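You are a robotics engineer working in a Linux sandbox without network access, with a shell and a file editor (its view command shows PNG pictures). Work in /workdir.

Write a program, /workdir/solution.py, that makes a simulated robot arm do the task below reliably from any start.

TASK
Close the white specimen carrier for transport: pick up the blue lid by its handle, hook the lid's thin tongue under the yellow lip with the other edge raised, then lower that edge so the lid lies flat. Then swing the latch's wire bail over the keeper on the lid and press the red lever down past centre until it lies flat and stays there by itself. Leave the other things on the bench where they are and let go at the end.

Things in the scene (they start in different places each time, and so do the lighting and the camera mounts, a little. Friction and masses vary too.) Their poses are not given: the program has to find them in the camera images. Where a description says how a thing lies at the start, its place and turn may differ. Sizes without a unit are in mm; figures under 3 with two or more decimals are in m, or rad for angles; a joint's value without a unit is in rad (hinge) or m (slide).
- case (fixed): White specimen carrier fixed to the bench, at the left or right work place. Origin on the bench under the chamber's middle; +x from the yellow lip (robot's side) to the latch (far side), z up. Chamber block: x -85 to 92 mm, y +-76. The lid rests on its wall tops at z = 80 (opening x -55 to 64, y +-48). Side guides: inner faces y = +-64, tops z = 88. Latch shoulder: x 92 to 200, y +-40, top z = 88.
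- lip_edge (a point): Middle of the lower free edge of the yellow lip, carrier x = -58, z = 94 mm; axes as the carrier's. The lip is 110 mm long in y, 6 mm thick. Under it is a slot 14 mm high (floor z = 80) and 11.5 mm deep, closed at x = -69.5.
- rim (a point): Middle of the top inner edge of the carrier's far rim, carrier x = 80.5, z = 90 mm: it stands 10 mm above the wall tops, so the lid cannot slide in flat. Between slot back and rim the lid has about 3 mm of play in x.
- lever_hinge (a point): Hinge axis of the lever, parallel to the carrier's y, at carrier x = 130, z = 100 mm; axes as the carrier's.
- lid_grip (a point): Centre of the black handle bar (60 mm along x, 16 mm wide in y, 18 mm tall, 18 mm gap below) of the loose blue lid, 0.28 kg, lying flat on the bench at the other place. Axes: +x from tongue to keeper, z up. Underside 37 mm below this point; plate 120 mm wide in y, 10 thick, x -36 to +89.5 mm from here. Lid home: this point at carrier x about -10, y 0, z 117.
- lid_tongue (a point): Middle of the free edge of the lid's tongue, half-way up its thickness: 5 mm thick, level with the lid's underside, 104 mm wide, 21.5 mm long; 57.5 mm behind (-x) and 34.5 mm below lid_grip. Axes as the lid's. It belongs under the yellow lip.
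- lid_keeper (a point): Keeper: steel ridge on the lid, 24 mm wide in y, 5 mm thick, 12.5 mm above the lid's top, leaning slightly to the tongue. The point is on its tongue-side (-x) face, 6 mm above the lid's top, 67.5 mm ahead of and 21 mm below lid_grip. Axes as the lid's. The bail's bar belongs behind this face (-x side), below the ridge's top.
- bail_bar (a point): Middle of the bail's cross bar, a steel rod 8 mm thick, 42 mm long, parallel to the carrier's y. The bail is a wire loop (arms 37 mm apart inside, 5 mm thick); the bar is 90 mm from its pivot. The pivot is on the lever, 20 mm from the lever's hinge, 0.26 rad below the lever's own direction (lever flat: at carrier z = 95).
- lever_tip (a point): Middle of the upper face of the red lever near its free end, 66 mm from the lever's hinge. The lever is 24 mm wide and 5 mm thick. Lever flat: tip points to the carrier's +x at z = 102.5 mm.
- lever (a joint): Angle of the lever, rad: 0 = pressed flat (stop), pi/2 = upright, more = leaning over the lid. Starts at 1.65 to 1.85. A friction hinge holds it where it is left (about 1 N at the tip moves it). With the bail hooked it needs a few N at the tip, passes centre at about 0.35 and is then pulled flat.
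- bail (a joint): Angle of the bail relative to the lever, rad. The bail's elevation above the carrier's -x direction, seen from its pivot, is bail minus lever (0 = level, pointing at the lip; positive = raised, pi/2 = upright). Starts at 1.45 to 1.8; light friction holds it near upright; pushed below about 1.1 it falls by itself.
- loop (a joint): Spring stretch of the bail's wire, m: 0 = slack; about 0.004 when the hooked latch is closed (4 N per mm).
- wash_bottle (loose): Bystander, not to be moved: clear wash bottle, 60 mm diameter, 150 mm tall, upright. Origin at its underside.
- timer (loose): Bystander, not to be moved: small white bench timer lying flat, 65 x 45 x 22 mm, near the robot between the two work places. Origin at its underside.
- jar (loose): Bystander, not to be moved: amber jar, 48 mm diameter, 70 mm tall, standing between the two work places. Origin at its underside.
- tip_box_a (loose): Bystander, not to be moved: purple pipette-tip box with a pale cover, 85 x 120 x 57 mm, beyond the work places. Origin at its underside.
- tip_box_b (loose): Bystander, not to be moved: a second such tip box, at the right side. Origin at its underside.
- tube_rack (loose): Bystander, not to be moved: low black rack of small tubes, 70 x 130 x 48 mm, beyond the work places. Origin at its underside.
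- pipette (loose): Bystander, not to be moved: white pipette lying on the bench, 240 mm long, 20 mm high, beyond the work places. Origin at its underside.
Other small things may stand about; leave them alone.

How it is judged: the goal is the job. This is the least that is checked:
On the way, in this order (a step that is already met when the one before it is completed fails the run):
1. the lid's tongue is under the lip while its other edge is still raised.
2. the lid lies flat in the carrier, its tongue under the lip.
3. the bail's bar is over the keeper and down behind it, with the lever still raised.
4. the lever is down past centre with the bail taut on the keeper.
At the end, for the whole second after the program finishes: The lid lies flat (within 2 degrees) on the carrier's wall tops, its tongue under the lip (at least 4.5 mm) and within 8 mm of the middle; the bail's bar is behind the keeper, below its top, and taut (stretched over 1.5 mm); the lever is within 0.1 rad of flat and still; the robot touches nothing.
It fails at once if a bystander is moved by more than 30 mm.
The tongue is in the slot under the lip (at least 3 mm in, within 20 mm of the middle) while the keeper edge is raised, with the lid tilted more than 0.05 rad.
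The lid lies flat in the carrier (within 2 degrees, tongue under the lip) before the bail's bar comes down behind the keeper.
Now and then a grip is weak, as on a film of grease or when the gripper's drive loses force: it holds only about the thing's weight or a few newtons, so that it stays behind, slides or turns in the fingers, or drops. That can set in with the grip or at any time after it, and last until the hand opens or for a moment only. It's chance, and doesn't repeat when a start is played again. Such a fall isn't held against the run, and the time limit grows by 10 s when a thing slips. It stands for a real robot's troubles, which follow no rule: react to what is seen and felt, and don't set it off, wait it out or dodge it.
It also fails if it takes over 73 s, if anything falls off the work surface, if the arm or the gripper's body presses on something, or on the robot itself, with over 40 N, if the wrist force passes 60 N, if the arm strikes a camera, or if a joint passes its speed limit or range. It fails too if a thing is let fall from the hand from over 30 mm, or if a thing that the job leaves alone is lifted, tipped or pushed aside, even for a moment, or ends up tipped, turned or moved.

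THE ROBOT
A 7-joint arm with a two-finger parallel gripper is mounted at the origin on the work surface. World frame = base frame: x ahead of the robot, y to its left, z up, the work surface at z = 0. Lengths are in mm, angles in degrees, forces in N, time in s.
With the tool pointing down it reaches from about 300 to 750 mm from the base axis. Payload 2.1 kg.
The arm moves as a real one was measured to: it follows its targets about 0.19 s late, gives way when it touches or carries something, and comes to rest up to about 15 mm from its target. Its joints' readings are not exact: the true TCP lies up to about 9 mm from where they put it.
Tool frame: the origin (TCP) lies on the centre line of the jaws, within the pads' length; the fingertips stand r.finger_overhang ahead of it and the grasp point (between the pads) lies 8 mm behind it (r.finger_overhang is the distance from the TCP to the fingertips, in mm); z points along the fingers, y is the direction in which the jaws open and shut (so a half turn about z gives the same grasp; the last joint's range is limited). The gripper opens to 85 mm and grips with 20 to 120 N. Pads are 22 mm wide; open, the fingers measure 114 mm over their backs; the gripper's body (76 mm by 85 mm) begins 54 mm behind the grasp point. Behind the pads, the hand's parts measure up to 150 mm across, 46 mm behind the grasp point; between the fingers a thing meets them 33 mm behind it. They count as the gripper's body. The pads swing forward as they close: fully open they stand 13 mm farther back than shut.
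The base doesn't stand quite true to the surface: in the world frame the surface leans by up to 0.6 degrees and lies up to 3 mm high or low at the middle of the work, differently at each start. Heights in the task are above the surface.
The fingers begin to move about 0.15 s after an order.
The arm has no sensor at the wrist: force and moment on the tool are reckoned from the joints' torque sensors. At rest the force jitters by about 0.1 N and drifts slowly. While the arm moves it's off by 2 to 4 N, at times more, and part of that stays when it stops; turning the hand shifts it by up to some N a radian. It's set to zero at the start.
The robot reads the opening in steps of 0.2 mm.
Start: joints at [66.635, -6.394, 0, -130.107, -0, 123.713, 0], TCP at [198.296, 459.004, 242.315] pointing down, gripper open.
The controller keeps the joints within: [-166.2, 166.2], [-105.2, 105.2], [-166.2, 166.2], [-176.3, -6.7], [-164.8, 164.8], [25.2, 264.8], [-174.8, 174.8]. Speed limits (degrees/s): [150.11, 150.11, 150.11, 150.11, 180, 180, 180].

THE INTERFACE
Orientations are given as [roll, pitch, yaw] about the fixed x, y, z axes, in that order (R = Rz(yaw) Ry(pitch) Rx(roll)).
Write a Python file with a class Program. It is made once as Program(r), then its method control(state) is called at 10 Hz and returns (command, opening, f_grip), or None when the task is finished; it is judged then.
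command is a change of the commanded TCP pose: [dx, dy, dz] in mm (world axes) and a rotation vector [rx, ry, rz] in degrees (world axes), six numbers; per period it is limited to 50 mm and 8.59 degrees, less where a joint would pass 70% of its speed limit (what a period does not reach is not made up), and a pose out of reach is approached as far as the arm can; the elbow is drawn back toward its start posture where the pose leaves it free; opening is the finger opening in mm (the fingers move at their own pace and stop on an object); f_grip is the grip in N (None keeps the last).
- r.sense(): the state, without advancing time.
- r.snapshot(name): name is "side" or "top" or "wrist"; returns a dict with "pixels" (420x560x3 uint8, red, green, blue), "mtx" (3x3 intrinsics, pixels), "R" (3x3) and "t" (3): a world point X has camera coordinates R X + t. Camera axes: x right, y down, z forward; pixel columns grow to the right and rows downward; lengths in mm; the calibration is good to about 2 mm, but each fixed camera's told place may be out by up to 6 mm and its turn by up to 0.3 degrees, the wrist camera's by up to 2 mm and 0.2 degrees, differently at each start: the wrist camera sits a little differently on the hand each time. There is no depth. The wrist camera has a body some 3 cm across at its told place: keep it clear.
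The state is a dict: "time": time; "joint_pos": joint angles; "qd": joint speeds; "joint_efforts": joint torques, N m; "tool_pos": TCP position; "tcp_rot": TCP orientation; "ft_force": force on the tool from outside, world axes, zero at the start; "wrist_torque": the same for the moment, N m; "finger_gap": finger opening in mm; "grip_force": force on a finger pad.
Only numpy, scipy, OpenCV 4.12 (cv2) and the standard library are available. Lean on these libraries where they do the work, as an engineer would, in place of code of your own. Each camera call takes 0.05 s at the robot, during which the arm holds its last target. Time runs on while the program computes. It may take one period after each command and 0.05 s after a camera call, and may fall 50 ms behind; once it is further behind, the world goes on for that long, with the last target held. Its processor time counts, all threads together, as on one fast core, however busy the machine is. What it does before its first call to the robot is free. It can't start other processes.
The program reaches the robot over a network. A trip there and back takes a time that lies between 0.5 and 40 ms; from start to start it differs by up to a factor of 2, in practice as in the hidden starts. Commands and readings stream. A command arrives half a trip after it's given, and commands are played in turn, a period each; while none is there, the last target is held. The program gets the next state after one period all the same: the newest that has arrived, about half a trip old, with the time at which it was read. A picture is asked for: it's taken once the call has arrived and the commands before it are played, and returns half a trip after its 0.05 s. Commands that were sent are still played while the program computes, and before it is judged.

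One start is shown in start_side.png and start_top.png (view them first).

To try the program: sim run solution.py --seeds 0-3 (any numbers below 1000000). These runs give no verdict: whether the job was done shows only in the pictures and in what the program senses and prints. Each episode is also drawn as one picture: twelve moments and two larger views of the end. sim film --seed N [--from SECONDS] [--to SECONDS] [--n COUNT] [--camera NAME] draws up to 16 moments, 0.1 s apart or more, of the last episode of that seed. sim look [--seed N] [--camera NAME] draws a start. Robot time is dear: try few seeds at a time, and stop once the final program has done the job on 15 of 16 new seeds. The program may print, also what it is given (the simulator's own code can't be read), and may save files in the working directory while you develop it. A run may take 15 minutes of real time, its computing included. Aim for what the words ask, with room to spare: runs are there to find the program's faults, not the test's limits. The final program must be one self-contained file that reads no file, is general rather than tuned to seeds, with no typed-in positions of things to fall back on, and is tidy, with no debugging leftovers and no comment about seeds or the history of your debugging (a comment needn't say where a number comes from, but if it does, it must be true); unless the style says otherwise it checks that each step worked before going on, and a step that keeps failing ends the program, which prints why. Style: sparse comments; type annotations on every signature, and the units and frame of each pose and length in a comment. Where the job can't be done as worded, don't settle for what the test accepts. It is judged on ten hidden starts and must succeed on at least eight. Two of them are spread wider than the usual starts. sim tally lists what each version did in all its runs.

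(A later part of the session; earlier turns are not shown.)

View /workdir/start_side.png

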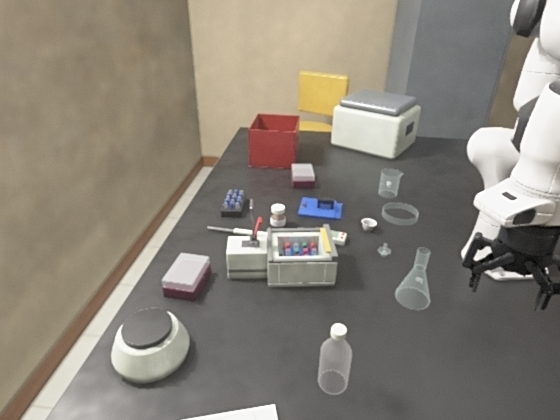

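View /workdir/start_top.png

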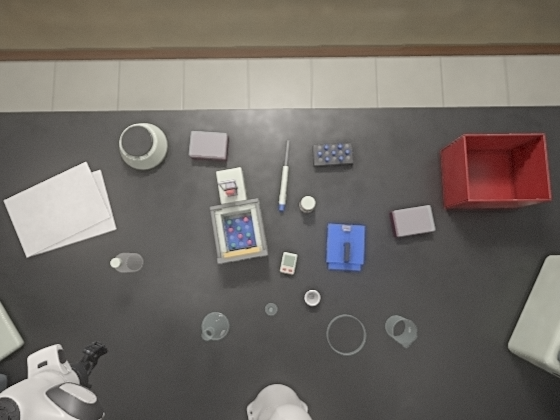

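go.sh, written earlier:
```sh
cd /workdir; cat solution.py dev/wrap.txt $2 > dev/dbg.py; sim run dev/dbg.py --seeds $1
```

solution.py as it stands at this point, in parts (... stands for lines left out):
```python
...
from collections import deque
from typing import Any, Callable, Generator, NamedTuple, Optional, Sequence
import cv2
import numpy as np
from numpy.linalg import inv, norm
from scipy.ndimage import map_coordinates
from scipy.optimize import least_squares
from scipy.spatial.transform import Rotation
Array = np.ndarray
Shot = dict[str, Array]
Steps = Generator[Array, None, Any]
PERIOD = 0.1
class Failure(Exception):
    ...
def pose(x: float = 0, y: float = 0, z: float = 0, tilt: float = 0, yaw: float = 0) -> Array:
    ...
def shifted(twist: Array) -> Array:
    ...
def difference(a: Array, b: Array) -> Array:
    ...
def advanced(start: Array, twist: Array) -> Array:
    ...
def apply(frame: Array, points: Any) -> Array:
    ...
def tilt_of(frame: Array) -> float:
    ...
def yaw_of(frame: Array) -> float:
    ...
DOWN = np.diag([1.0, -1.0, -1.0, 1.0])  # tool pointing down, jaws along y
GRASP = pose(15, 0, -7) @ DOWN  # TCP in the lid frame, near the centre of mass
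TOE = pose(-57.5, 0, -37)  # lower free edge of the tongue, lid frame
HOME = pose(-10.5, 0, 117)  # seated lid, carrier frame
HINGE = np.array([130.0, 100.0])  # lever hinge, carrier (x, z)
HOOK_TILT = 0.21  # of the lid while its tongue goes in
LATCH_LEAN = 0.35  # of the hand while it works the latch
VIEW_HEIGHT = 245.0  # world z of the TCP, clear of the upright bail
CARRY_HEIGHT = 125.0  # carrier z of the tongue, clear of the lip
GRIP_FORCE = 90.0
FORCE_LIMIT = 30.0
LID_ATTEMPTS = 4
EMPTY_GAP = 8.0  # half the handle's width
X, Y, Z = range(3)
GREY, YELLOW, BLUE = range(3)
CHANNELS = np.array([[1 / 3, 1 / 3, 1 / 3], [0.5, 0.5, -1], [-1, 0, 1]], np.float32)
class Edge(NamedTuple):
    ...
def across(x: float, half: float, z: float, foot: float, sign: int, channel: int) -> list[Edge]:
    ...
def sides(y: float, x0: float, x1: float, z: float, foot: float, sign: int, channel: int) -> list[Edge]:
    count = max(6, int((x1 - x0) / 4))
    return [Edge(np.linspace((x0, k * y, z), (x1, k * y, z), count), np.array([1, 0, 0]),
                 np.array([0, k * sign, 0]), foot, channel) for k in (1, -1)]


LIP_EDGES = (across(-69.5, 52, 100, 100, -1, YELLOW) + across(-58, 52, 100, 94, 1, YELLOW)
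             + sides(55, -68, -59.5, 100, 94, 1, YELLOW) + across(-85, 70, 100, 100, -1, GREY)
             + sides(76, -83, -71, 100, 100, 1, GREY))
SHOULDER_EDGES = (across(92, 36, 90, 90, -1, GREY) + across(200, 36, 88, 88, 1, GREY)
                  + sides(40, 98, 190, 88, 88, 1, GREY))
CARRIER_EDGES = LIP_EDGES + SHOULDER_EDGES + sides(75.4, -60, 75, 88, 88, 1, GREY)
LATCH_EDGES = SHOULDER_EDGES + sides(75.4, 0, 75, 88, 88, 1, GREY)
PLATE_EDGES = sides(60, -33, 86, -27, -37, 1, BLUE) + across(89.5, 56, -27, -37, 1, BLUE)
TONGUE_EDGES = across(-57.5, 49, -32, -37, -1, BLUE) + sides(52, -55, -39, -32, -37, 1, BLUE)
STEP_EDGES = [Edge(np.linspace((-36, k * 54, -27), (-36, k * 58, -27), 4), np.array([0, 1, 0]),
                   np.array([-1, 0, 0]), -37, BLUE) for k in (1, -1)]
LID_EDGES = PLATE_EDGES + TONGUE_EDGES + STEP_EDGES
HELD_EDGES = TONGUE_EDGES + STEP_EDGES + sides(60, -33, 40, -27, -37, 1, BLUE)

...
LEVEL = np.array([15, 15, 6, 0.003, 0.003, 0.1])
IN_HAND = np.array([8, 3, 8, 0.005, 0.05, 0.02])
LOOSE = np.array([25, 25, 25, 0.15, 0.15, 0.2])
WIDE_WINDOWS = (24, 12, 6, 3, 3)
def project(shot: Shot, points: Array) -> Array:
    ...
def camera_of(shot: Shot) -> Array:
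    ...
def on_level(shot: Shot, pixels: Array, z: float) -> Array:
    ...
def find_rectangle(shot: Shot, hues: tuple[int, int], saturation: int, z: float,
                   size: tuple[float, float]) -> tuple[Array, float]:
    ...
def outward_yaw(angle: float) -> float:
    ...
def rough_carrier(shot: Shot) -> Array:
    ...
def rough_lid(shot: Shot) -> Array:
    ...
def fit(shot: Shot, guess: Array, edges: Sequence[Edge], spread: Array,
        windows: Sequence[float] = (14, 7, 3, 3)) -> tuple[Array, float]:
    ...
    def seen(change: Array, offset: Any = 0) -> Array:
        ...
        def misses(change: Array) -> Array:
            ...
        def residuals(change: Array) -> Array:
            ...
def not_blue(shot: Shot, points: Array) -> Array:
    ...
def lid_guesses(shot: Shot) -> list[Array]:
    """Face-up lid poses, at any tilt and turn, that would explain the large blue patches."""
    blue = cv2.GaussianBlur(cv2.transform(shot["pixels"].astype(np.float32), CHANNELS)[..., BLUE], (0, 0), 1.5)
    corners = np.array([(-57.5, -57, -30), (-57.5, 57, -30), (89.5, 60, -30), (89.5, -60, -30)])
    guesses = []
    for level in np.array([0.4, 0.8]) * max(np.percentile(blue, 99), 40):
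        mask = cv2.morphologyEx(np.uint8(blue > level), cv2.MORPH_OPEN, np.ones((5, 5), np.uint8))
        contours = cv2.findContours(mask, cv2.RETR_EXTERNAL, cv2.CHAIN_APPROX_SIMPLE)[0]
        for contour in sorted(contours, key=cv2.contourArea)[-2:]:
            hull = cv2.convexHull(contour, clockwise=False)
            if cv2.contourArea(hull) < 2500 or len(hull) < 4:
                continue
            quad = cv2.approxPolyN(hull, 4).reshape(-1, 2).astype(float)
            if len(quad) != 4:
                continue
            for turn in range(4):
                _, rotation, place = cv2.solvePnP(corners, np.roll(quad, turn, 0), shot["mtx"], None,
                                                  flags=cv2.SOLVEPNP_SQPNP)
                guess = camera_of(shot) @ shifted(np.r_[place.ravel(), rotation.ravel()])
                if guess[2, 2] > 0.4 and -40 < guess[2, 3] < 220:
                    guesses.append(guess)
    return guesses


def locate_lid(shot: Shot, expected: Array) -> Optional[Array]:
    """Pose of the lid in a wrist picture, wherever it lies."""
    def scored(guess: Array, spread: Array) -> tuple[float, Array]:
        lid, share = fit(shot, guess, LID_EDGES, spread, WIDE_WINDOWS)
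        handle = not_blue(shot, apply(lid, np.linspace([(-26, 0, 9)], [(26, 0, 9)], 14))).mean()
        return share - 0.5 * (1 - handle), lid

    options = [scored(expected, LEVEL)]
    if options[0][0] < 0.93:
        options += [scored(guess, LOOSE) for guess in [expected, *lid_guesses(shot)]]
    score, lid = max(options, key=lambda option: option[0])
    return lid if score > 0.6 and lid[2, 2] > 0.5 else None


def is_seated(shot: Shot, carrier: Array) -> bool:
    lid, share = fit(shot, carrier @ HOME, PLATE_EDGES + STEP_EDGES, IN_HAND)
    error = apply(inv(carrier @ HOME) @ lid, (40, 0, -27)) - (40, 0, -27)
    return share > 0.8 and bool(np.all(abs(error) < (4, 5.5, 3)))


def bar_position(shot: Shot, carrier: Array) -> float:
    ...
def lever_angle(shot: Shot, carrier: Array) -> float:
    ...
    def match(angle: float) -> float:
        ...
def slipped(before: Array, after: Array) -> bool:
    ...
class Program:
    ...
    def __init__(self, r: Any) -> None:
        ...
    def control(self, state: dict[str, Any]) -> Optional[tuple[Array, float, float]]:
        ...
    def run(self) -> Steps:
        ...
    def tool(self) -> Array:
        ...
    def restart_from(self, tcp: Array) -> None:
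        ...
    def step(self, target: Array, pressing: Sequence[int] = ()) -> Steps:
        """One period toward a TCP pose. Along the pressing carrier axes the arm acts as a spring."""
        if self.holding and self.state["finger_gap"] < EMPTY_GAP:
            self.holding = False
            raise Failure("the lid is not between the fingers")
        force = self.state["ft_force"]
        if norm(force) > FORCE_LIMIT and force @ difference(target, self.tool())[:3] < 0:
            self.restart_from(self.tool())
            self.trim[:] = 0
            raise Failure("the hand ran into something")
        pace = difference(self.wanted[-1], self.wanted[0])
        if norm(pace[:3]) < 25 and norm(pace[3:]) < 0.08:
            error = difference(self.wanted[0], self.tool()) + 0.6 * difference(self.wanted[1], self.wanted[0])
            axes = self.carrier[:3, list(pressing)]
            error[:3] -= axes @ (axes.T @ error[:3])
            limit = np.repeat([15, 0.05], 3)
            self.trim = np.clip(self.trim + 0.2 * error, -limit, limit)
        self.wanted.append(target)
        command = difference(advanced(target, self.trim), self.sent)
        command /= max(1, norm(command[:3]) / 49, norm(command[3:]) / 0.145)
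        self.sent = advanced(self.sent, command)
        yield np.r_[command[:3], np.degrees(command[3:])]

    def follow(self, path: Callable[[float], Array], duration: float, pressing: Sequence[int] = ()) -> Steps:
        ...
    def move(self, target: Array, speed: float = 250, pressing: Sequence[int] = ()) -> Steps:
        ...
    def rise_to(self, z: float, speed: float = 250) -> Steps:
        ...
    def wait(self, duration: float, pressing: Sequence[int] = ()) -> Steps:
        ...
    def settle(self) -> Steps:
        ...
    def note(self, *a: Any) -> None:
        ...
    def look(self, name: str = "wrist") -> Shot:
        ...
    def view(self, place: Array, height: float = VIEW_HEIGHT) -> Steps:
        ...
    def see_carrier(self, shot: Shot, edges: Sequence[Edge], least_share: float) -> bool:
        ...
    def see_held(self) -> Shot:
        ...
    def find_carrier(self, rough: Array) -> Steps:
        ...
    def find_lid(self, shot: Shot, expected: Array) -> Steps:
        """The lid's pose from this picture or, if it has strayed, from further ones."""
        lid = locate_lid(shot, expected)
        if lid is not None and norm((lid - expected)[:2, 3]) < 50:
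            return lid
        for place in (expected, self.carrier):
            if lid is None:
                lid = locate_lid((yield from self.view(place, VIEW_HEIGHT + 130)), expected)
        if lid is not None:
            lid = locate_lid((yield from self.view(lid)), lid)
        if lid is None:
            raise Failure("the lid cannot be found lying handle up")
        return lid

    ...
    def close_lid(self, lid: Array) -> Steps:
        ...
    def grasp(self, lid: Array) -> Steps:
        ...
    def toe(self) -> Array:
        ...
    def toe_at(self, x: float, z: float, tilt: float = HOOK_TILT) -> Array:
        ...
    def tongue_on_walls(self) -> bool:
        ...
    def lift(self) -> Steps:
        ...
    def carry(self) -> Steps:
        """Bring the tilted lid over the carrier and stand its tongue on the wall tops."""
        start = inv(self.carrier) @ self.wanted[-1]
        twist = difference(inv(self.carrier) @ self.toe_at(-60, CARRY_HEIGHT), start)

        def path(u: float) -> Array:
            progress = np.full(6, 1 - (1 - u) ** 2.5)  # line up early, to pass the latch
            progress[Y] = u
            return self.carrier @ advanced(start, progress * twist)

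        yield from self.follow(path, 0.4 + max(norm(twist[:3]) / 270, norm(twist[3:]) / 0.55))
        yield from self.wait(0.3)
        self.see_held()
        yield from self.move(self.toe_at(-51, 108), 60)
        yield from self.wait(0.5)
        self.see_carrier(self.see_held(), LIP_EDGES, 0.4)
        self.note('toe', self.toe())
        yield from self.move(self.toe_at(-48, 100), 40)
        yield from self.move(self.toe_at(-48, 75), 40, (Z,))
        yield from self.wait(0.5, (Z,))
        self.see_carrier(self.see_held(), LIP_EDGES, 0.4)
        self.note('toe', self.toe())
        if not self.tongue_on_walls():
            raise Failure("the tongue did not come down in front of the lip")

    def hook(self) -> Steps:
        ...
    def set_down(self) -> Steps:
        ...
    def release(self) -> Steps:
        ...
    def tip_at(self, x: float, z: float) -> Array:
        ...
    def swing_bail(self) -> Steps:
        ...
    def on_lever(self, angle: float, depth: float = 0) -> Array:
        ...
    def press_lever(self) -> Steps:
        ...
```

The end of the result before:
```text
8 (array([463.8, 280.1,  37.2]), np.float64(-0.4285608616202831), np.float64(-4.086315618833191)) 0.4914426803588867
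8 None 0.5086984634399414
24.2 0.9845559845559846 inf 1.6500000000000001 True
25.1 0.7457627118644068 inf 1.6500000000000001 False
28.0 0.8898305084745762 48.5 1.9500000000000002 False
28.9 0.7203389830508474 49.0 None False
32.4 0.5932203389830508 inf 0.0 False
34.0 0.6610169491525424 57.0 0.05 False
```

```bash
cd /workdir; sed -i 's/force @ difference(target, self.tool())\[:3\] < 0:/force @ difference(target, self.tool())[:3] < -2 * norm(force):/' solution.py; bash dev/go.sh 2-5
```

```bash
cd /workdir; cat > dev/b.py <<'E'
import pickle,sys,time;sys.path.insert(0,'.')
from solution import *
np.set_printoptions(precision=1,suppress=True,linewidth=190)
log,sh=pickle.load(open('dev/r_13313.95.pkl','rb'))
d=lambda L:(L[:3,3],Rotation.from_matrix(L[:3,:3]).as_euler('xyz',degrees=True))
for n,t,s,C,H in sh:
    if 5<t<6 or 24<t<25:
        for g in lid_guesses(s):
            L,sc=fit(s,g,LID_EDGES,LOOSE,WIDE_WINDOWS);print(*d(g),*d(L),round(sc,2),not_blue(s, apply(L, np.linspace([(-26, 0, 9)], [(26, 0, 9)], 14))).mean())
E
python3 dev/b.py
```

```text
seed 2: ran (37.13 s)
  peaks (forces smoothed over 0.04 s; joint_speed as a share of its limit): {'wrist_N': 9.03, 'joint_speed': 0.31}
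  printed:
    ID 13646.54
    2.7 carrier [553.7 245.   -0.8] [ 0.  -0.3 -9.4] 0.95 F [-0.2 -1.8  0.6] gap 85.1 0
    5.2 lid [ 462.3 -248.9   33.6] [  0.   -0.  -20.4] 0 F [-2.  -1.   0.3] gap 85.1 0
    6.7 closer [ 462.1 -244.9   32.8] [  0.   -0.  -20.2] 0.85 F [-2.4 -0.8  0.1] gap 56.1 0
    9.3 held [-1.1 -0.1  0.2] [ 0.   0.6 -0. ] 0.9 F [-2.  -1.2  1. ] gap 14.5 89
    10.1 held [-1.  -0.2  0.1] [ 0.   0.7 -0. ] 0.89 F [-0.9 -1.2 -3.9] gap 14.5 89
    11.5 held [-1.  -0.2  0.1] [ 0.1  0.7 -0. ] 0.9 F [-1.8 -1.8 -2.9] gap 14.5 89
    14.1 held [-1.1 -0.3 -0.1] [0.1 0.6 0. ] 0.91 F [-1.3 -0.3 -2.4] gap 14.5 89
    15.3 held [-1.2 -0.2  0.1] [0.1 0.5 0. ] 0.9 F [-1.6 -0.5 -2.6] gap 14.5 89
    15.3 carrier [550.6 248.5  -0.7] [-0.  -0.3 -9.5] 0.59 F [-1.6 -0.5 -2.6] gap 14.5 89
    15.3 toe [-47.4  -4.5 108.8] [ -0.7 -11.9   0.1] 0 F [-1.6 -0.5 -2.6] gap 14.5 89
    17.3 held [-1.2 -0.   0.3] [ 0.1  1.1 -0. ] 0.9 F [-2.5 -2.9  2.3] gap 14.5 89
    17.3 carrier [549.7 249.1  -0.9] [-0.1 -0.3 -9. ] 0.38 F [-2.5 -2.9  2.3] gap 14.5 89
    17.3 toe [-46.8   1.6  80.6] [  0.2 -11.6  -0.4] 0 F [-2.5 -2.9  2.3] gap 14.5 89
    19.6 toe [-69.3   1.2  81.6] [  0.4 -12.4   0.1] 0 F [ 3.3  0.4 -0.4] gap 14.5 89
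    21.8 toe [-69.4  -3.7  81. ] [-0.4 -0.1  0.2] 0 F [ 4.4 -3.9  1.6] gap 14.5 89
    24.5 carrier [553.7 245.5  -1.6] [-0.1 -0.4 -9.4] 0.92 F [-1.4 -1.6  0.8] gap 85.1 0
    28.6 carrier [552.5 247.7  -0. ] [-0.1  0.  -9.1] 0.83 F [-0.2 -1.1 -0. ] gap 0.0 0
    bar 46.0
    30.1 carrier [550.6 248.3  -0.1] [-0.1  0.2 -9. ] 0.78 F [-1.6 -1.6  0.3] gap 0.0 0
    35.8 carrier [553.  245.2  -1. ] [-0.  -0.2 -9.4] 0.77 F [-0.   0.1 -0.5] gap 85.1 0
    bar 58.0 lever 0.0
    The carrier is closed and latched.
seed 3: ran (37.94 s, 0.3 s of it while the program computed)
  peaks (forces smoothed over 0.04 s; joint_speed as a share of its limit): {'wrist_N': 8.57, 'joint_speed': 0.35}
  printed:
    ID 13646.86
    3.3 carrier [ 454.4 -231.    -4.3] [-0.2 -0.2  1.9] 0.89 F [-0.9 -2.1 -1.3] gap 85.1 0
    5.7 lid [388.5 254.2  34.2] [  0.   -0.1 -15.5] 0 F [ 0.7 -2.  -0.9] gap 85.1 0
    7.2 closer [385.1 257.   32.9] [  0.   -0.5 -15.2] 0.79 F [-0.3 -2.6 -0.7] gap 56.1 0
    9.7 held [-2.  -0.  -0.9] [0.1 0.4 0.1] 0.92 F [-0.7 -1.8 -0.1] gap 14.3 91
    10.5 held [-2.1 -0.1 -0.9] [0.1 0.4 0.1] 0.91 F [-1.2 -1.6 -4. ] gap 14.3 91
    11.9 held [-1.8 -0.2 -1.2] [0.1 0.7 0.1] 0.96 F [-0.  -1.9 -5.1] gap 14.3 91
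    14.6 held [-2.2 -0.  -1.3] [ 0.1  0.2 -0. ] 0.9 F [-1.4 -1.  -4.2] gap 14.3 91
    15.7 held [-2.3 -0.1 -1.3] [ 0.1 -0.1  0. ] 0.94 F [ 1.2 -1.1 -3.8] gap 14.3 91
    15.7 carrier [ 453.  -227.7   -4.7] [-0.3 -0.2  2.1] 0.59 F [ 1.2 -1.1 -3.8] gap 14.3 91
    15.7 toe [-49.9  -4.1 107.9] [  0.2 -11.9  -0.1] 0 F [ 1.2 -1.1 -3.8] gap 14.3 91
    17.9 held [-2.3 -0.2 -1. ] [0.1 0.5 0. ] 0.86 F [-0.7 -0.2  1.8] gap 14.5 91
    17.9 carrier [ 452.8 -226.9   -4.8] [-0.3 -0.2  2.2] 0.41 F [-0.7 -0.2  1.8] gap 14.5 91
    17.9 toe [-47.3  -1.2  79.6] [  0.1 -11.7  -0.2] 0 F [-0.7 -0.2  1.8] gap 14.5 91
    20.3 toe [-68.1  -0.9  80.4] [ -0.4 -12.7  -0.1] 0 F [ 4.1 -2.9 -2.3] gap 14.3 91
    22.5 toe [-68.7   2.5  80.3] [0.2 0.  0.1] 0 F [ 5.4  0.9 -0.4] gap 14.3 91
    25.3 carrier [ 454.4 -230.4   -4.9] [-0.5 -0.2  1.9] 0.86 F [-0.1 -1.5 -1.2] gap 85.1 0
    29.4 carrier [ 455.4 -228.9   -4.8] [-0.5  0.1  2. ] 0.88 F [ 0.1 -0.9 -0.7] gap 0.0 0
    bar 47.0
    30.9 carrier [ 455.  -228.1   -4.4] [-0.4  0.3  2.2] 0.75 F [-0.3 -1.1  0.3] gap 0.0 0
    36.5 carrier [ 453.7 -230.9   -4.5] [-0.4 -0.1  2. ] 0.75 F [ 0.5 -0.9 -1.3] gap 85.1 0
    bar 57.5 lever 0.05
    The carrier is closed and latched.
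seed 4: ran (35.98 s)
  peaks (forces smoothed over 0.04 s; joint_speed as a share of its limit): {'wrist_N': 10.99, 'joint_speed': 0.36}
  printed:
    ID 13646.72
    2.7 carrier [493.2  93.   -0.5] [-0.1 -0.  -9.4] 0.95 F [-0.1  4.4 -0.1] gap 85.1 0
    4.5 lid [ 480.2 -210.6   39.1] [ -0.   -0.  -14.7] 0 F [ 1.3  3.1 -0.3] gap 85.1 0
    6.0 closer [ 479.7 -206.6   38.3] [ -0.1   0.  -14.4] 0.82 F [ 0.9  3.7 -0.2] gap 56.1 0
    8.7 held [-1.  -1.  -0.2] [0.1 0.8 0. ] 0.95 F [ 1.9  4.2 -0.3] gap 14.7 88
    9.5 held [-0.8 -1.  -0.1] [0.1 1.1 0. ] 0.98 F [ 1.4  3.  -2.2] gap 14.7 88
    10.9 held [-0.8 -1.  -0.3] [0.2 1.1 0. ] 0.98 F [ 0.7  3.4 -3.6] gap 14.7 88
    12.8 held [-0.8 -1.1 -0.2] [0.2 1.  0. ] 0.92 F [ 0.8  2.5 -2.8] gap 14.7 88
    14.0 held [-0.9 -1.1 -0.2] [0.2 0.9 0.1] 0.94 F [ 1.1  3.2 -2.5] gap 14.7 88
    14.0 carrier [490.7  97.8   0.6] [-0.1 -0.  -9.1] 0.51 F [ 1.1  3.2 -2.5] gap 14.7 88
    14.0 toe [-46.5  -3.1 105.7] [  0.1 -12.   -0.3] 0 F [ 1.1  3.2 -2.5] gap 14.7 88
    16.0 held [-1.2 -0.9 -0.3] [0.2 1.1 0. ] 0.89 F [0.2 2.5 1.9] gap 14.7 88
    16.0 carrier [490.2  98.1   0.5] [-0.2 -0.  -9. ] 0.43 F [0.2 2.5 1.9] gap 14.7 88
    16.0 toe [-44.9   0.7  80.1] [  0.1 -11.9  -0.2] 0 F [0.2 2.5 1.9] gap 14.7 88
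    18.5 toe [-68.5   1.   81.2] [  0.2 -12.5   0. ] 0 F [ 8.   3.3 -1.6] gap 14.7 88
    20.7 toe [-68.9  -3.4  80.9] [-0.3  0.1 -0.1] 0 F [ 7.2  0.5 -0.3] gap 14.7 88
    23.4 carrier [492.9  93.3  -0.3] [-0.3  0.1 -9.4] 0.97 F [0.2 2.4 0.1] gap 85.1 0
    27.4 carrier [492.1  95.4  -0.6] [-0.3  0.1 -9. ] 0.84 F [1.6 3.6 0.7] gap 0.0 0
    bar 46.5
    28.9 carrier [491.3  96.1  -0.7] [-0.3  0.2 -8.8] 0.7 F [ 0.1  3.  -0.2] gap 0.0 0
    34.6 carrier [492.2  92.6  -0.3] [-0.4  0.  -9.4] 0.8 F [1.5 2.6 0. ] gap 85.1 0
    bar 58.0 lever 0.0
    The carrier is closed and latched.
seed 5: ran (38.78 s, 0.96 s of it while the program computed)
  peaks (forces smoothed over 0.04 s; joint_speed as a share of its limit): {'wrist_N': 9.19, 'joint_speed': 0.35}
  printed:
    ID 13647.07
    3.5 carrier [ 518.4 -243.    -5.1] [-0.   0.2 -5. ] 0.99 F [ 1.7 -1.5 -1.1] gap 85.1 0
    5.7 lid [474.8 212.5  36.5] [  0.   -0.1 -20.9] 0 F [ 3.6 -2.5  0.1] gap 85.1 0
    7.2 closer [471.9 215.2  35.6] [  0.2  -0.2 -20.6] 0.83 F [ 2.2 -2.3 -0.1] gap 56.1 0
    9.8 held [-1.7  0.3 -0.3] [-0.   0.8  0.1] 0.91 F [ 2.1 -2.1  1.9] gap 14.5 90
    10.6 held [-1.7  0.3 -0.3] [0.  0.8 0. ] 0.94 F [ 3.1 -1.5 -3.6] gap 14.5 89
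    12.0 held [-1.6  0.3 -0.4] [ 0.1  1.  -0. ] 0.89 F [ 2.6 -1.3 -3.4] gap 14.5 89
    14.4 held [-1.5  0.4 -0.4] [ 0.1  0.8 -0. ] 0.94 F [ 0.8 -1.1 -3.1] gap 14.5 89
    15.6 held [-2.   0.4 -0.5] [0.1 0.4 0.1] 0.91 F [ 1.2 -0.4 -2.6] gap 14.5 89
    15.6 carrier [ 518.2 -239.3   -5.1] [-0.   0.1 -4.9] 0.5 F [ 1.2 -0.4 -2.6] gap 14.5 89
    15.6 toe [-50.2  -3.7 106.8] [  0.3 -12.1  -0. ] 0 F [ 1.2 -0.4 -2.6] gap 14.5 89
    18.1 held [-1.9  0.3 -0.3] [0.1 0.6 0.1] 0.9 F [ 0.9 -0.6  1.2] gap 14.5 90
    18.1 carrier [ 518.3 -238.5   -5.2] [-0.1  0.1 -4.7] 0.41 F [ 0.9 -0.6  1.2] gap 14.5 90
    18.1 toe [-45.2  -2.3  79.7] [ -0.  -11.9  -0.2] 0 F [ 0.9 -0.6  1.2] gap 14.5 90
    21.1 toe [-68.1   1.8  80.4] [ -0.  -12.4  -0.1] 0 F [ 8.1 -1.9  0.9] gap 14.5 89
    23.3 toe [-69.3   0.2  80.6] [ 0.2 -0.2  0.1] 0 F [ 9.  -0.2  0.2] gap 14.5 89
    26.1 carrier [ 518.9 -242.    -5.8] [-0.1  0.3 -5. ] 0.96 F [ 2.  -1.   0.5] gap 85.1 0
    30.1 carrier [ 519.4 -240.1   -5.8] [-0.   0.3 -4.8] 0.88 F [ 1.1 -2.   1. ] gap 0.0 0
    bar 45.5
    31.6 carrier [ 519.5 -239.2   -5.7] [-0.   0.5 -4.7] 0.76 F [ 0.9 -1.7  0.5] gap 0.0 0
    37.3 carrier [ 518.1 -242.3   -5.2] [-0.1  0.3 -5. ] 0.78 F [ 2.3 -1.7  0.4] gap 85.1 0
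    bar 59.0 lever 0.0
    The carrier is closed and latched.
seed 2 drawn, picture: /workdir/pics/film_15_2.png
seed 3 drawn, picture: /workdir/pics/film_15_3.png
seed 4 drawn, picture: /workdir/pics/film_15_4.png
seed 5 drawn, picture: /workdir/pics/film_15_5.png
4 run
```

```text
[453.1 269.   94.2] [ 16.9  38.6 -81.6] [457.8 261.6  85.6] [ 24.1  42.4 -72.9] 0.44 0.0
[464.3 282.   53.5] [-1.   5.7 -4.3] [463.8 280.1  37.2] [-0.5  0.4 -4.1] 1.0 1.0
[454.8 305.2  92.8] [-20.5  45.4  71. ] [460.7 308.8  80.9] [-30.1  47.9  60.5] 0.45 0.0
[493.2 279.3  45.3] [  0.9   0.4 176. ] [493.6 277.9  38.8] [  0.2   3.  176. ] 0.77 0.5714285714285714
[455.5 267.8  85.4] [ 17.5  39.3 -81.2] [457.  261.6  86.9] [ 23.9  42.7 -73.1] 0.42 0.0
[467.3 280.8  40.5] [-1.2  4.9 -4.4] [463.8 280.2  37.3] [-0.5  0.5 -4.1] 1.0 1.0
[457.5 304.5  84.1] [-20.9  46.2  70.4] [460.7 309.   81.2] [-30.2  48.   60.3] 0.44 0.0
[496.2 278.1  32.6] [  1.1   1.4 175.9] [493.6 278.   38.8] [  0.3   3.  176. ] 0.77 0.5714285714285714
[ 537.1 -162.8  119.6] [  -0.5   26.4 -168.6] [ 525.7 -163.2  125.9] [  -0.5   35.3 -169.8] 0.57 1.0
[ 536.1 -174.3  146. ] [  8.3  34.6 -74.1] [ 536.3 -181.3  147.1] [  8.1  42.3 -72.9] 0.43 0.0
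[ 540.7 -159.5  125.9] [-2.6 17.5  9.6] [ 536.9 -163.8  112.6] [ 2.7 13.6 11.9] 0.68 0.7142857142857143
[ 543.6 -198.6  125. ] [ -7.8 -32.3 105.3] [ 545.2 -205.2  118.2] [-19.2 -36.5 116. ] 0.48 0.42857142857142855
[ 542.2 -171.7  121.8] [  8.   31.4 -75.2] [ 539.6 -179.6  139.5] [ -5.5  40.5 -84.4] 0.59 0.0
[ 549.2 -158.6  114.3] [-3.2 22.3  8.5] [ 541.3 -165.3  124.6] [ 3.7 19.6 12.8] 0.67 0.5714285714285714
[ 539.  -148.3  120.5] [-7.3 36.6 94.9] [ 529.1 -139.7  141.5] [-8.2 47.  93. ] 0.42 0.0
[ 577.2 -154.6   97.9] [   3.2  -18.9 -171.3] [ 566.1 -157.2  108. ] [  -0.5  -10.6 -169.2] 0.67 0.35714285714285715
```

```bash
cd /workdir; python3 - <<'E'
s=open('solution.py').read()
s=s.replace('''                    guesses.append(guess)
    return guesses''','''                    guesses.append(guess)
                    if guess[2, 2] > 0.88:
                        guesses.append(pose(*guess[:3, 3], yaw=yaw_of(guess)))
    return guesses''')
s=s.replace('''        lid, share = fit(shot, guess, LID_EDGES, spread, WIDE_WINDOWS)
        handle =''','''        lid, share = fit(shot, guess, LID_EDGES, spread, WIDE_WINDOWS)
        handle =''')
open('solution.py','w').write(s)
E
cat > dev/b.py <<'E'
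import pickle,sys,time,glob;sys.path.insert(0,'.')
from solution import *
np.set_printoptions(precision=1,suppress=True,linewidth=190)
d=lambda L:(L[:3,3],Rotation.from_matrix(L[:3,:3]).as_euler('xyz',degrees=True)) if L is not None else None
for f in glob.glob('dev/r_*.pkl'):
  log,sh=pickle.load(open(f,'rb'))
  for n,t,s,C,H in sh:
    if 23<t<26.5:
        t0=time.time();L=locate_lid(s,pose(400,0,100));print(d(L if L is None else inv(C)@L),time.time()-t0,d(inv(C)@locate_lid(s,C@HOME@pose(3,2,2,.05))))
E
python3 dev/b.py
cat > dev/ends.py <<'E'
import cv2,numpy as np,sys
ims=[]
for f in sys.argv[1:]:
    im=cv2.imread(f)[675:,130:470].copy();cv2.putText(im,f.split('_')[-1][:-4],(5,60),0,1,(0,255,0),2);ims.append(im)
n=min(len(ims),6)
while len(ims)%n: ims.append(ims[0]*0)
cv2.imwrite('dev/m.png',np.vstack([np.hstack(ims[i:i+n]) for i in range(0,len(ims),n)]))
E
python3 dev/ends.py pics/film_15_*.png
```

View /workdir/dev/m.png

```text
None 0.9914488792419434 (array([-11.8,  -3.2, 114.4]), array([-0. , -2.7, -0.4]))
None 0.8285050392150879 (array([-12.5,  -3.3, 114.7]), array([-0. , -2.7, -0.4]))
None 0.8738367557525635 (array([-10. ,  -3.8, 114.9]), array([-0. , -2.6,  0.2]))
None 0.8891932964324951 (array([-12.4,  -3.6, 113.7]), array([ 0. , -2.7, -0.2]))
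Traceback (most recent call last):
  File "/workdir/dev/b.py", line 9, in <module>
    t0=time.time();L=locate_lid(s,pose(400,0,100));print(d(L if L is None else inv(C)@L),time.time()-t0,d(inv(C)@locate_lid(s,C@HOME@pose(3,2,2,.05))))
                                                                                                          ~~~~~~^~~~~~~~~~~~~~~~~~~~~~~~~~~~~~~~~~~~~
ValueError: matmul: Input operand 1 does not have enough dimensions (has 0, gufunc core with signature (n?,k),(k,m?)->(n?,m?) requires 1)
```

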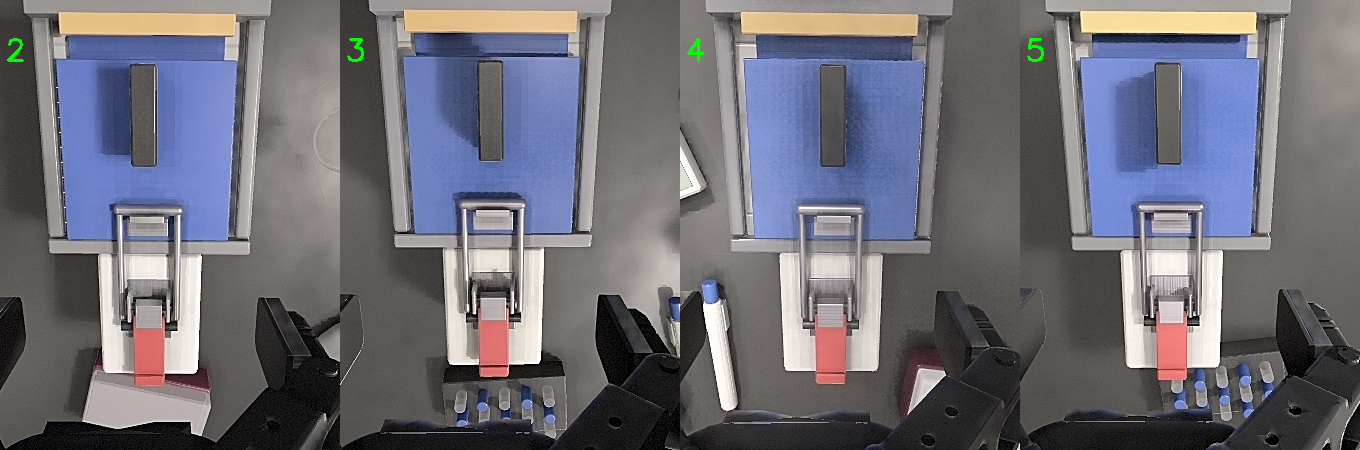

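```bash
cd /workdir; python3 - <<'E'
s=open('solution.py').read()
a=s.index('def locate_lid');b=s.index('def is_seated')
s=s[:a]+'''def locate_lid(shot: Shot, expected: Array, carrier: Array) -> Optional[Array]:
    """Pose of the lid in a wrist picture, wherever it lies."""
    def scored(guess: Array, edges: Sequence[Edge], spread: Array, weight: float = 1) -> tuple[float, Array]:
        lid, share = fit(shot, guess, edges, spread, WIDE_WINDOWS)
        handle = not_blue(shot, apply(lid, np.linspace([(-26, 0, 9)], [(26, 0, 9)], 14))).mean()
        return weight * share - 0.5 * (1 - handle), lid

    options = [scored(expected, LID_EDGES, LEVEL)]
    if options[0][0] < 0.93:
        options += [scored(guess, LID_EDGES, LOOSE) for guess in [expected, *lid_guesses(shot)]]
        half_hooked = carrier @ pose(-62, 0, 80, 0.07) @ inv(TOE)  # the lip hides the tongue's edge
        options += [scored(guess, PLATE_EDGES, LOOSE, 0.88) for guess in (expected, half_hooked)]
    score, lid = max(options, key=lambda option: option[0])
    return lid if score > 0.6 and lid[2, 2] > 0.5 else None


'''+s[b:]
a=s.index('PLATE_EDGES = ');b=s.index('\n# How far')
s=s[:a]+'''CORNER_EDGES = [Edge(np.linspace((-36, k * 54, -27), (-36, k * 58, -27), 4), np.array([0, 1, 0]),
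                     np.array([-1, 0, 0]), -37, BLUE) for k in (1, -1)]
PLATE_EDGES = CORNER_EDGES + sides(60, -33, 86, -27, -37, 1, BLUE) + across(89.5, 56, -27, -37, 1, BLUE)
TONGUE_EDGES = across(-57.5, 49, -32, -37, -1, BLUE) + sides(52, -55, -39, -32, -37, 1, BLUE)
LID_EDGES = PLATE_EDGES + TONGUE_EDGES
HELD_EDGES = TONGUE_EDGES + CORNER_EDGES + sides(60, -33, 30, -27, -37, 1, BLUE)
'''+s[b:]
s=s.replace('PLATE_EDGES + STEP_EDGES','PLATE_EDGES')
s=s.replace('locate_lid(shot, expected)\n','locate_lid(shot, expected, self.carrier)\n').replace('130)), expected)','130)), expected, self.carrier)').replace('self.view(lid)), lid)','self.view(lid)), lid, self.carrier)')
# lip-only fit: the back wall is mostly out of the picture
s=s.replace('LIP_EDGES, 0.4)','LIP_EDGES, 0.3)')
open('solution.py','w').write(s)
E
sed -i 's/locate_lid(s,pose(400,0,100))/locate_lid(s,pose(400,0,100),C)/; s/pose(3,2,2,.05))/pose(3,2,2,.05),C)/' dev/b.py; python3 dev/b.py
cat > dev/inj.txt <<'E'

_B2 = Program
import glob as _g
class Program(_B2):
    _arm=None; _done=False
    def __init__(self, r):
        super().__init__(r)
        for i,c in enumerate(eval(open('/workdir/dev/cases.txt').read())):
            try: _os.mkdir(f'/workdir/dev/lock_{i}'); self._case=c; break
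            except FileExistsError: pass
        print('CASE', self._case)
        f=getattr(self,self._case[0])
        def g(*a):
            if self._arm is None: self._arm=self.state['time']
            return f(*a)
        setattr(self,self._case[0],g)
    def control(self, st):
        out=super().control(st)
        if out is not None and self._arm is not None and 0<=st['time']-self._arm-self._case[1]<self._case[2]:
            print('inject',round(st['time'],1)); return out[0], self._case[3], out[2]
        return out
E
rm -rf dev/lock_*; echo "[('lift',0.3,0.4,30),('carry',1.2,0.3,30),('carry',3.4,0.3,30),('hook',0.3,0.3,30)]" > dev/cases.txt; bash dev/go.sh 6-9 dev/inj.txt | cut -c1-150
```

```text
(array([-10.7,  -3.2, 116.2]), array([-0.1, -0.8, -0.4])) 0.656064510345459 (array([-10.6,  -3.2, 116.2]), array([-0.1, -0.7, -0.4]))
(array([-10.8,  -3.4, 116.5]), array([ 0. , -0.4, -0.3])) 0.5692517757415771 (array([-10.8,  -3.4, 116.5]), array([ 0. , -0.4, -0.3]))
(array([ -8.6,  -3.7, 116. ]), array([-0.1, -0.8,  0.2])) 0.526862382888794 (array([ -8.6,  -3.8, 116. ]), array([-0. , -0.8,  0.2]))
(array([-10.4,  -2.9, 115.6]), array([-0.6,  0.1, -0.6])) 0.5104796886444092 (array([-10.4,  -2.9, 115.7]), array([-0.5,  0.2, -0.6]))
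seed 6: ran (43.56 s, 0.47 s of it while the program computed)
  peaks (forces smoothed over 0.04 s; joint_speed as a share of its limit): {'wrist_N': 14.59, 'joint_speed': 0.34}
  printed:
    CASE ('carry', 3.4, 0.3, 30)
    ID 13756.39
    2.5 carrier [535.9 153.1   2.5] [-0.1 -0.  -2.8] 0.99 F [ 1.6 -2.4  0.1] gap 85.1 0
    4.8 lid [ 568.2 -297.6   40.7] [-0.1  0.  -7.8] 0 F [ 0.1 -2.3 -0.4] gap 85.1 0
    6.3 closer [ 568.4 -293.4   39.4] [-0.1  0.1 -7.4] 0.82 F [ 0.9 -1.8  0.4] gap 56.1 0
    9.0 held [-0.7 -0.5  0. ] [ 0.2  1.3 -0. ] 0.95 F [-0.1 -1.4  1.5] gap 14.5 91
    9.8 held [-0.5 -0.5 -0.1] [0.3 1.4 0.1] 0.95 F [ 1.  -2.9 -3.7] gap 14.5 90
    11.2 held [-0.4 -0.4 -0.2] [0.3 1.1 0. ] 0.97 F [ 1.  -3.  -3.5] gap 14.5 90
    13.6 held [-0.4 -0.6 -0. ] [0.3 1.2 0.2] 0.99 F [ 0.8 -3.5 -2.1] gap 14.5 90
    inject 14.6
    inject 14.7
    14.8 held [-2.3 -0.8 -4.7] [0.4 1.3 0.1] 0.85 F [-0.1 -3.5  0.9] gap 16.8 0
    14.8 carrier [532.4 157.9   3.4] [-0.1 -0.1 -2.5] 0.5 F [-0.1 -3.5  0.9] gap 16.8 0
    14.8 toe [-46.9  -3.8 101.1] [  0.  -11.8  -0.4] 0 F [-0.1 -3.5  0.9] gap 16.8 0
    inject 14.8
    Trying again: the lid is not between the fingers.
    17.8 carrier [535.5 153.5   1.9] [-0.2 -0.1 -2.8] 0.9 F [ 0.7 -2.8  0.4] gap 85.1 0
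    17.8 lid [540.5 149.6 123.7] [ 0.  -5.  -2.5] 0 F [ 0.7 -2.8  0.4] gap 85.1 0
    19.3 closer [539.3 151.7 123.6] [-0.1 -5.  -2.2] 0.78 F [ 1.8 -1.9  0.6] gap 56.1 0
    24.1 toe [-58.1   1.5  80.6] [  0.3 -13.3   0.2] 0 F [11.3 -2.   2.5] gap 14.5 90
    24.9 toe [-58.4   1.4  80.7] [  0.3 -13.3   0.1] 0 F [13.2 -1.6  2.2] gap 14.5 90
    25.8 toe [-72.1  -1.6  81.7] [ -0.2 -11.9  -0.3] 0 F [15.9 -0.1 -3.5] gap 14.5 89
    27.9 toe [-71.6  -2.7  79.8] [-0.2 -1.7 -0. ] 0 F [11.  -3.8  3.7] gap 14.5 90
    30.9 carrier [535.4 153.3   2.3] [-0.4  0.  -2.8] 0.98 F [ 1.  -1.9  0.5] gap 85.1 0
    34.9 carrier [533.  155.9   2.5] [-0.4  0.3 -2.5] 0.89 F [ 1.  -2.   0.6] gap 0.0 0
    bar 48.0
    36.4 carrier [532.8 156.6   2.6] [-0.4  0.5 -2.4] 0.78 F [ 1.2 -2.9  1.1] gap 0.0 0
    42.1 carrier [535.  152.8   2.5] [-0.5  0.  -2.8] 0.76 F [ 0.8 -1.7  0.8] gap 85.1 0
    bar 58.0 lever 0.0
    The carrier is closed and latched.
seed 7: ran (46.07 s)
  peaks (forces smoothed over 0.04 s; joint_speed as a share of its limit): {'wrist_N': 9.36, 'joint_speed': 0.33}
  printed:
    CASE ('lift', 0.3, 0.4, 30)
    ID 13755.91
    3.1 carrier [ 524.9 -124.2   -0.9] [-0.  -0.2 -6.2] 0.85 F [-0.5 -1.9 -1.1] gap 85.1 0
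    5.3 lid [485.5 284.3  40.4] [ 0.  -0.1 14.9] 0 F [-1.  -1.6 -0.1] gap 85.1 0
    6.8 closer [481.7 286.3  39.4] [ 0.  -0.5 15.2] 0.83 F [ 0.5 -1.9  0.6] gap 56.1 0
    9.5 held [-1.6 -1.1 -0.5] [0.1 0.5 0.1] 0.89 F [-1.1 -1.6  0.5] gap 14.5 91
    inject 9.9
    inject 10.0
    inject 10.1
    inject 10.2
    10.3 held [ -4.3  -1.8 -11.6] [0.2 0.9 0.1] 0.95 F [ 0.2 -1.2 -0.8] gap 30.0 0
    Trying again: the lid slips in the fingers.
    14.1 lid [489.3 282.8  40.6] [-0.   0.1 14.8] 0 F [ 0.2 -1.5 -0.8] gap 85.1 0
    15.5 closer [485.7 284.6  39.3] [-0.  -0.3 15.1] 0.82 F [-1.  -1.7  0.7] gap 56.1 0
    18.2 held [-2.  -1.  -0.1] [-0.3 -0.2  0. ] 0.89 F [-0.8 -1.6  1.4] gap 14.5 90
    19.0 held [-1.8 -0.9 -0.1] [-0.2  0.1  0. ] 0.95 F [-0.6 -2.1 -4.1] gap 14.5 90
    20.4 held [-1.8 -0.9 -0.3] [-0.2  0.1  0. ] 0.93 F [ 0.2 -1.5 -3.7] gap 14.5 90
    22.8 held [-1.9 -0.9 -0.5] [-0.2 -0.1  0. ] 0.89 F [-0.1 -1.6 -2.6] gap 14.5 90
    24.0 held [-1.8 -0.9 -0.5] [-0.2 -0.1  0. ] 0.86 F [-0.7 -1.8 -3.1] gap 14.5 90
    24.0 carrier [ 523.6 -120.1   -0.6] [-0.1 -0.2 -6. ] 0.93 F [-0.7 -1.8 -3.1] gap 14.5 90
    24.0 toe [-53.8  -3.  106.6] [  0.2 -12.1  -0.1] 0 F [-0.7 -1.8 -3.1] gap 14.5 90
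    25.9 held [-2.  -0.9 -0.1] [-0.2  0.3  0.1] 0.88 F [-2.5 -2.1  6. ] gap 14.5 91
    25.9 carrier [ 523.1 -119.2   -0.9] [-0.  -0.2 -5.8] 0.42 F [-2.5 -2.1  6. ] gap 14.5 91
    25.9 toe [-45.3  -2.3  79.8] [ -0.2 -11.7   0.2] 0 F [-2.5 -2.1  6. ] gap 14.5 91
    28.4 toe [-68.3   1.   81.1] [  0.2 -12.4  -0.4] 0 F [ 5.4 -2.5 -0.5] gap 14.5 90
    30.6 toe [-69.2  -0.2  80.5] [ 0.  -0.2 -0. ] 0 F [ 4.5 -3.1  0.7] gap 14.5 90
    33.3 carrier [ 525.2 -123.3   -1.2] [-0.1 -0.2 -6.2] 0.8 F [ 0.3 -1.4  1.1] gap 85.1 0
    37.4 carrier [ 528.  -122.9   -3.4] [-0.2 -0.2 -5.5] 0.84 F [ 0.3 -2.5  0.2] gap 0.0 0
    bar 45.5
    38.9 carrier [ 527.4 -122.1   -2.7] [-0.3 -0.2 -5.4] 0.7 F [-0.6 -1.8  1.6] gap 0.0 0
    44.7 carrier [ 524.7 -124.    -1.3] [-0.3 -0.3 -6.2] 0.63 F [-0.6 -1.9 -0.4] gap 85.1 0
    bar 58.0 lever 0.0
    The carrier is closed and latched.
seed 8: ran (47.69 s, 0.73 s of it while the program computed)
  peaks (forces smoothed over 0.04 s; joint_speed as a share of its limit): {'wrist_N': 8.47, 'joint_speed': 0.35}
  printed:
    CASE ('carry', 1.2, 0.3, 30)
    ID 13756.16
    2.3 carrier [462.9 236.9  -1.5] [-0.2  0.1  6.6] 0.99 F [-1.1  4.3 -0.8] gap 85.1 0
    4.8 lid [ 456.5 -264.2   37.3] [-0.  -0.1 -5.9] 0 F [-1.6  5.4 -0. ] gap 85.1 0
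    6.3 closer [ 456.3 -260.5   36.5] [-0.  -0.  -5.5] 0.84 F [-1.1  3.8 -0.4] gap 56.1 0
    8.9 held [-0.4 -1.6  0.1] [0.1 0.6 0. ] 0.89 F [-0.7  5.4  0.4] gap 14.5 89
    9.7 held [-0.  -1.5  0.1] [0.2 1.  0. ] 0.96 F [-1.1  4.4 -2.8] gap 14.5 89
    11.1 held [-0.  -1.5  0. ] [0.2 1.  0. ] 0.97 F [-1.   4.5 -2.8] gap 14.5 89
    inject 12.3
    inject 12.4
    inject 12.6
    Trying again: the lid is not between the fingers.
    17.1 lid [467.7  85.6  35.7] [ 0.1 -0.4 -5.7] 0 F [-1.   5.7 -0.2] gap 85.1 0
    18.6 closer [465.5  88.6  35.7] [ 0.  -0.4 -5.3] 0.82 F [-1.   4.7  0. ] gap 56.1 0
    21.2 held [-1.4 -1.4 -0.4] [-0.1  0.9  0. ] 0.89 F [-2.   4.7  0.5] gap 14.5 90
    22.0 held [-1.2 -1.2 -0.3] [-0.  1.  0.] 0.91 F [-2.   3.6 -2.7] gap 14.5 90
    23.3 held [-1.1 -1.4 -0.7] [-0.   1.2 -0. ] 0.89 F [-0.4  4.6 -3.8] gap 14.5 90
    24.7 held [-1.2 -1.3 -0.4] [-0.   1.1  0. ] 0.89 F [-1.6  3.  -3.1] gap 14.5 90
    25.9 held [-1.2 -1.3 -0.6] [0.  1.1 0.1] 0.89 F [-1.7  3.3 -3.8] gap 14.5 90
    25.9 carrier [458.9 240.4  -0.9] [-0.2  0.1  6.9] 0.53 F [-1.7  3.3 -3.8] gap 14.5 90
    25.9 toe [-46.   -2.6 106.5] [  0.  -11.9  -0.3] 0 F [-1.7  3.3 -3.8] gap 14.5 90
    27.8 held [-1.3 -1.2 -0.5] [ 0.   1.6 -0. ] 0.89 F [-1.7  3.1  1.2] gap 14.5 90
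    27.8 carrier [458.3 240.5  -1. ] [-0.2  0.1  6.9] 0.44 F [-1.7  3.1  1.2] gap 14.5 90
    27.8 toe [-46.3   0.2  80.2] [  0.1 -11.6  -0.1] 0 F [-1.7  3.1  1.2] gap 14.5 90
    30.2 toe [-68.6   1.2  81.3] [  0.4 -12.8   0.1] 0 F [ 2.9  5.2 -1.9] gap 14.5 90
    32.4 toe [-68.5  -1.8  80.7] [-0.2 -0.  -0.1] 0 F [ 5.   2.  -0.8] gap 14.5 90
    35.1 carrier [462.8 237.3  -1.2] [-0.3  0.   6.6] 0.97 F [-0.8  4.2  0.9] gap 85.1 0
    39.2 carrier [460.2 239.5  -0.9] [-0.2  0.1  6.9] 0.86 F [-0.8  4.5 -1.1] gap 0.0 0
    bar 47.0
    40.6 carrier [459.4 239.9  -0.9] [-0.2  0.3  7. ] 0.8 F [-1.4  3.8 -0.7] gap 0.0 0
    46.3 carrier [462.3 236.6  -1.2] [-0.3  0.   6.6] 0.82 F [ 0.3  4.7 -1.1] gap 85.1 0
    bar 57.5 lever 0.0
    The carrier is closed and latched.
seed 9: ran (35.28 s, 0.05 s of it while the program computed)
  peaks (forces smoothed over 0.04 s; joint_speed as a share of its limit): {'wrist_N': 7.14, 'joint_speed': 0.34}
  printed:
    CASE ('hook', 0.3, 0.3, 30)
    ID 13756.63
    3.1 carrier [ 536.3 -125.9   -1.4] [-0.1  0.4  6.4] 0.95 F [-1.6 -1.1 -1.9] gap 85.1 0
    4.7 lid [498.4 104.7  35.3] [-0.   0.  19.3] 0 F [-0.4 -2.3 -0.5] gap 85.1 0
    6.2 closer [496.2 108.8  35.5] [ 0.   0.1 19.5] 0.79 F [-1.1 -1.1 -0.6] gap 56.1 0
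    8.3 held [-1.6  0.  -2. ] [0.1 1.2 0. ] 0.95 F [-2.6 -2.1 -0.2] gap 14.3 91
    9.1 held [-1.3  0.1 -2.2] [0.1 1.5 0.1] 0.88 F [-1.6 -1.7 -3.6] gap 14.3 90
    10.5 held [-1.4  0.1 -2.2] [0.2 1.4 0.1] 0.92 F [-0.9 -1.4 -4.6] gap 14.3 90
    12.1 held [-1.6  0.1 -2.2] [0.2 0.9 0. ] 0.89 F [-2.  -1.5 -2.9] gap 14.3 90
    13.3 held [-1.7  0.1 -2.3] [0.2 0.9 0. ] 0.89 F [-2.3 -2.5 -3.5] gap 14.3 90
    13.3 carrier [ 535.5 -122.    -0.4] [-0.1  0.4  6.7] 0.5 F [-2.3 -2.5 -3.5] gap 14.3 90
    13.3 toe [-48.9  -5.  105.5] [  0.1 -12.   -0.3] 0 F [-2.3 -2.5 -3.5] gap 14.3 90
    15.3 held [-1.5  0.1 -2.1] [0.2 1.3 0.2] 0.88 F [-2.6 -1.1  1.4] gap 14.3 91
    15.3 carrier [ 535.4 -121.5   -0. ] [-0.2  0.3  6.7] 0.41 F [-2.6 -1.1  1.4] gap 14.3 91
    15.3 toe [-46.8  -2.1  79.6] [ -0.1 -11.7   0.2] 0 F [-2.6 -1.1  1.4] gap 14.3 91
    inject 15.7
    inject 15.8
    inject 15.9
    17.7 toe [-69.    0.4  76.5] [ -0.1 -12.7   0. ] 0 F [ 3.2 -1.6 -1.9] gap 13.9 89
    19.9 toe [-72.3  -0.4  89.7] [ 0.1 -0.3  0.2] 0 F [-2.5 -0.7  4.7] gap 13.9 90
    22.6 carrier [ 536.5 -125.    -1.8] [-0.2  0.6  6.4] 0.94 F [-1.7 -2.  -0.9] gap 85.1 0
    26.7 carrier [ 536.2 -123.5   -1. ] [-0.3  0.9  6.6] 0.86 F [-1.2 -1.2 -1. ] gap 0.0 0
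    bar 46.5
    28.1 carrier [ 536.1 -122.7   -0.8] [-0.3  1.1  6.7] 0.77 F [-2.5 -1.8 -0.7] gap 0.0 0
    33.8 carrier [ 535.3 -125.6   -1.7] [-0.3  0.7  6.4] 0.76 F [-1.3 -2.3 -0.8] gap 85.1 0
    bar 58.5 lever 0.0
    The carrier is closed and latched.
seed 6 drawn, picture: /workdir/pics/film_19_6.png
seed 7 drawn, picture: /workdir/pics/film_19_7.png
seed 8 drawn, picture: /workdir/pics/film_19_8.png
seed 9 drawn, picture: /workdir/pics/film_19_9.png
4 run
Traceback (most recent call last):
  File "/workdir/dev/b.py", line 9, in <module>
    t0=time.time();L=locate_lid(s,pose(400,0,100),C);print(d(L if L is None else inv(C)@L),time.time()-t0,d(inv(C)@locate_lid(s,C@HOME@pose(3,2,2,.05),C)))
                                                                                                            ~~~~~~^~~~~~~~~~~~~~~~~~~~~~~~~~~~~~~~~~~~~~~
ValueError: matmul: Input operand 1 does not have enough dimensions (has 0, gufunc core with signature (n?,k),(k,m?)->(n?,m?) requires 1)
```

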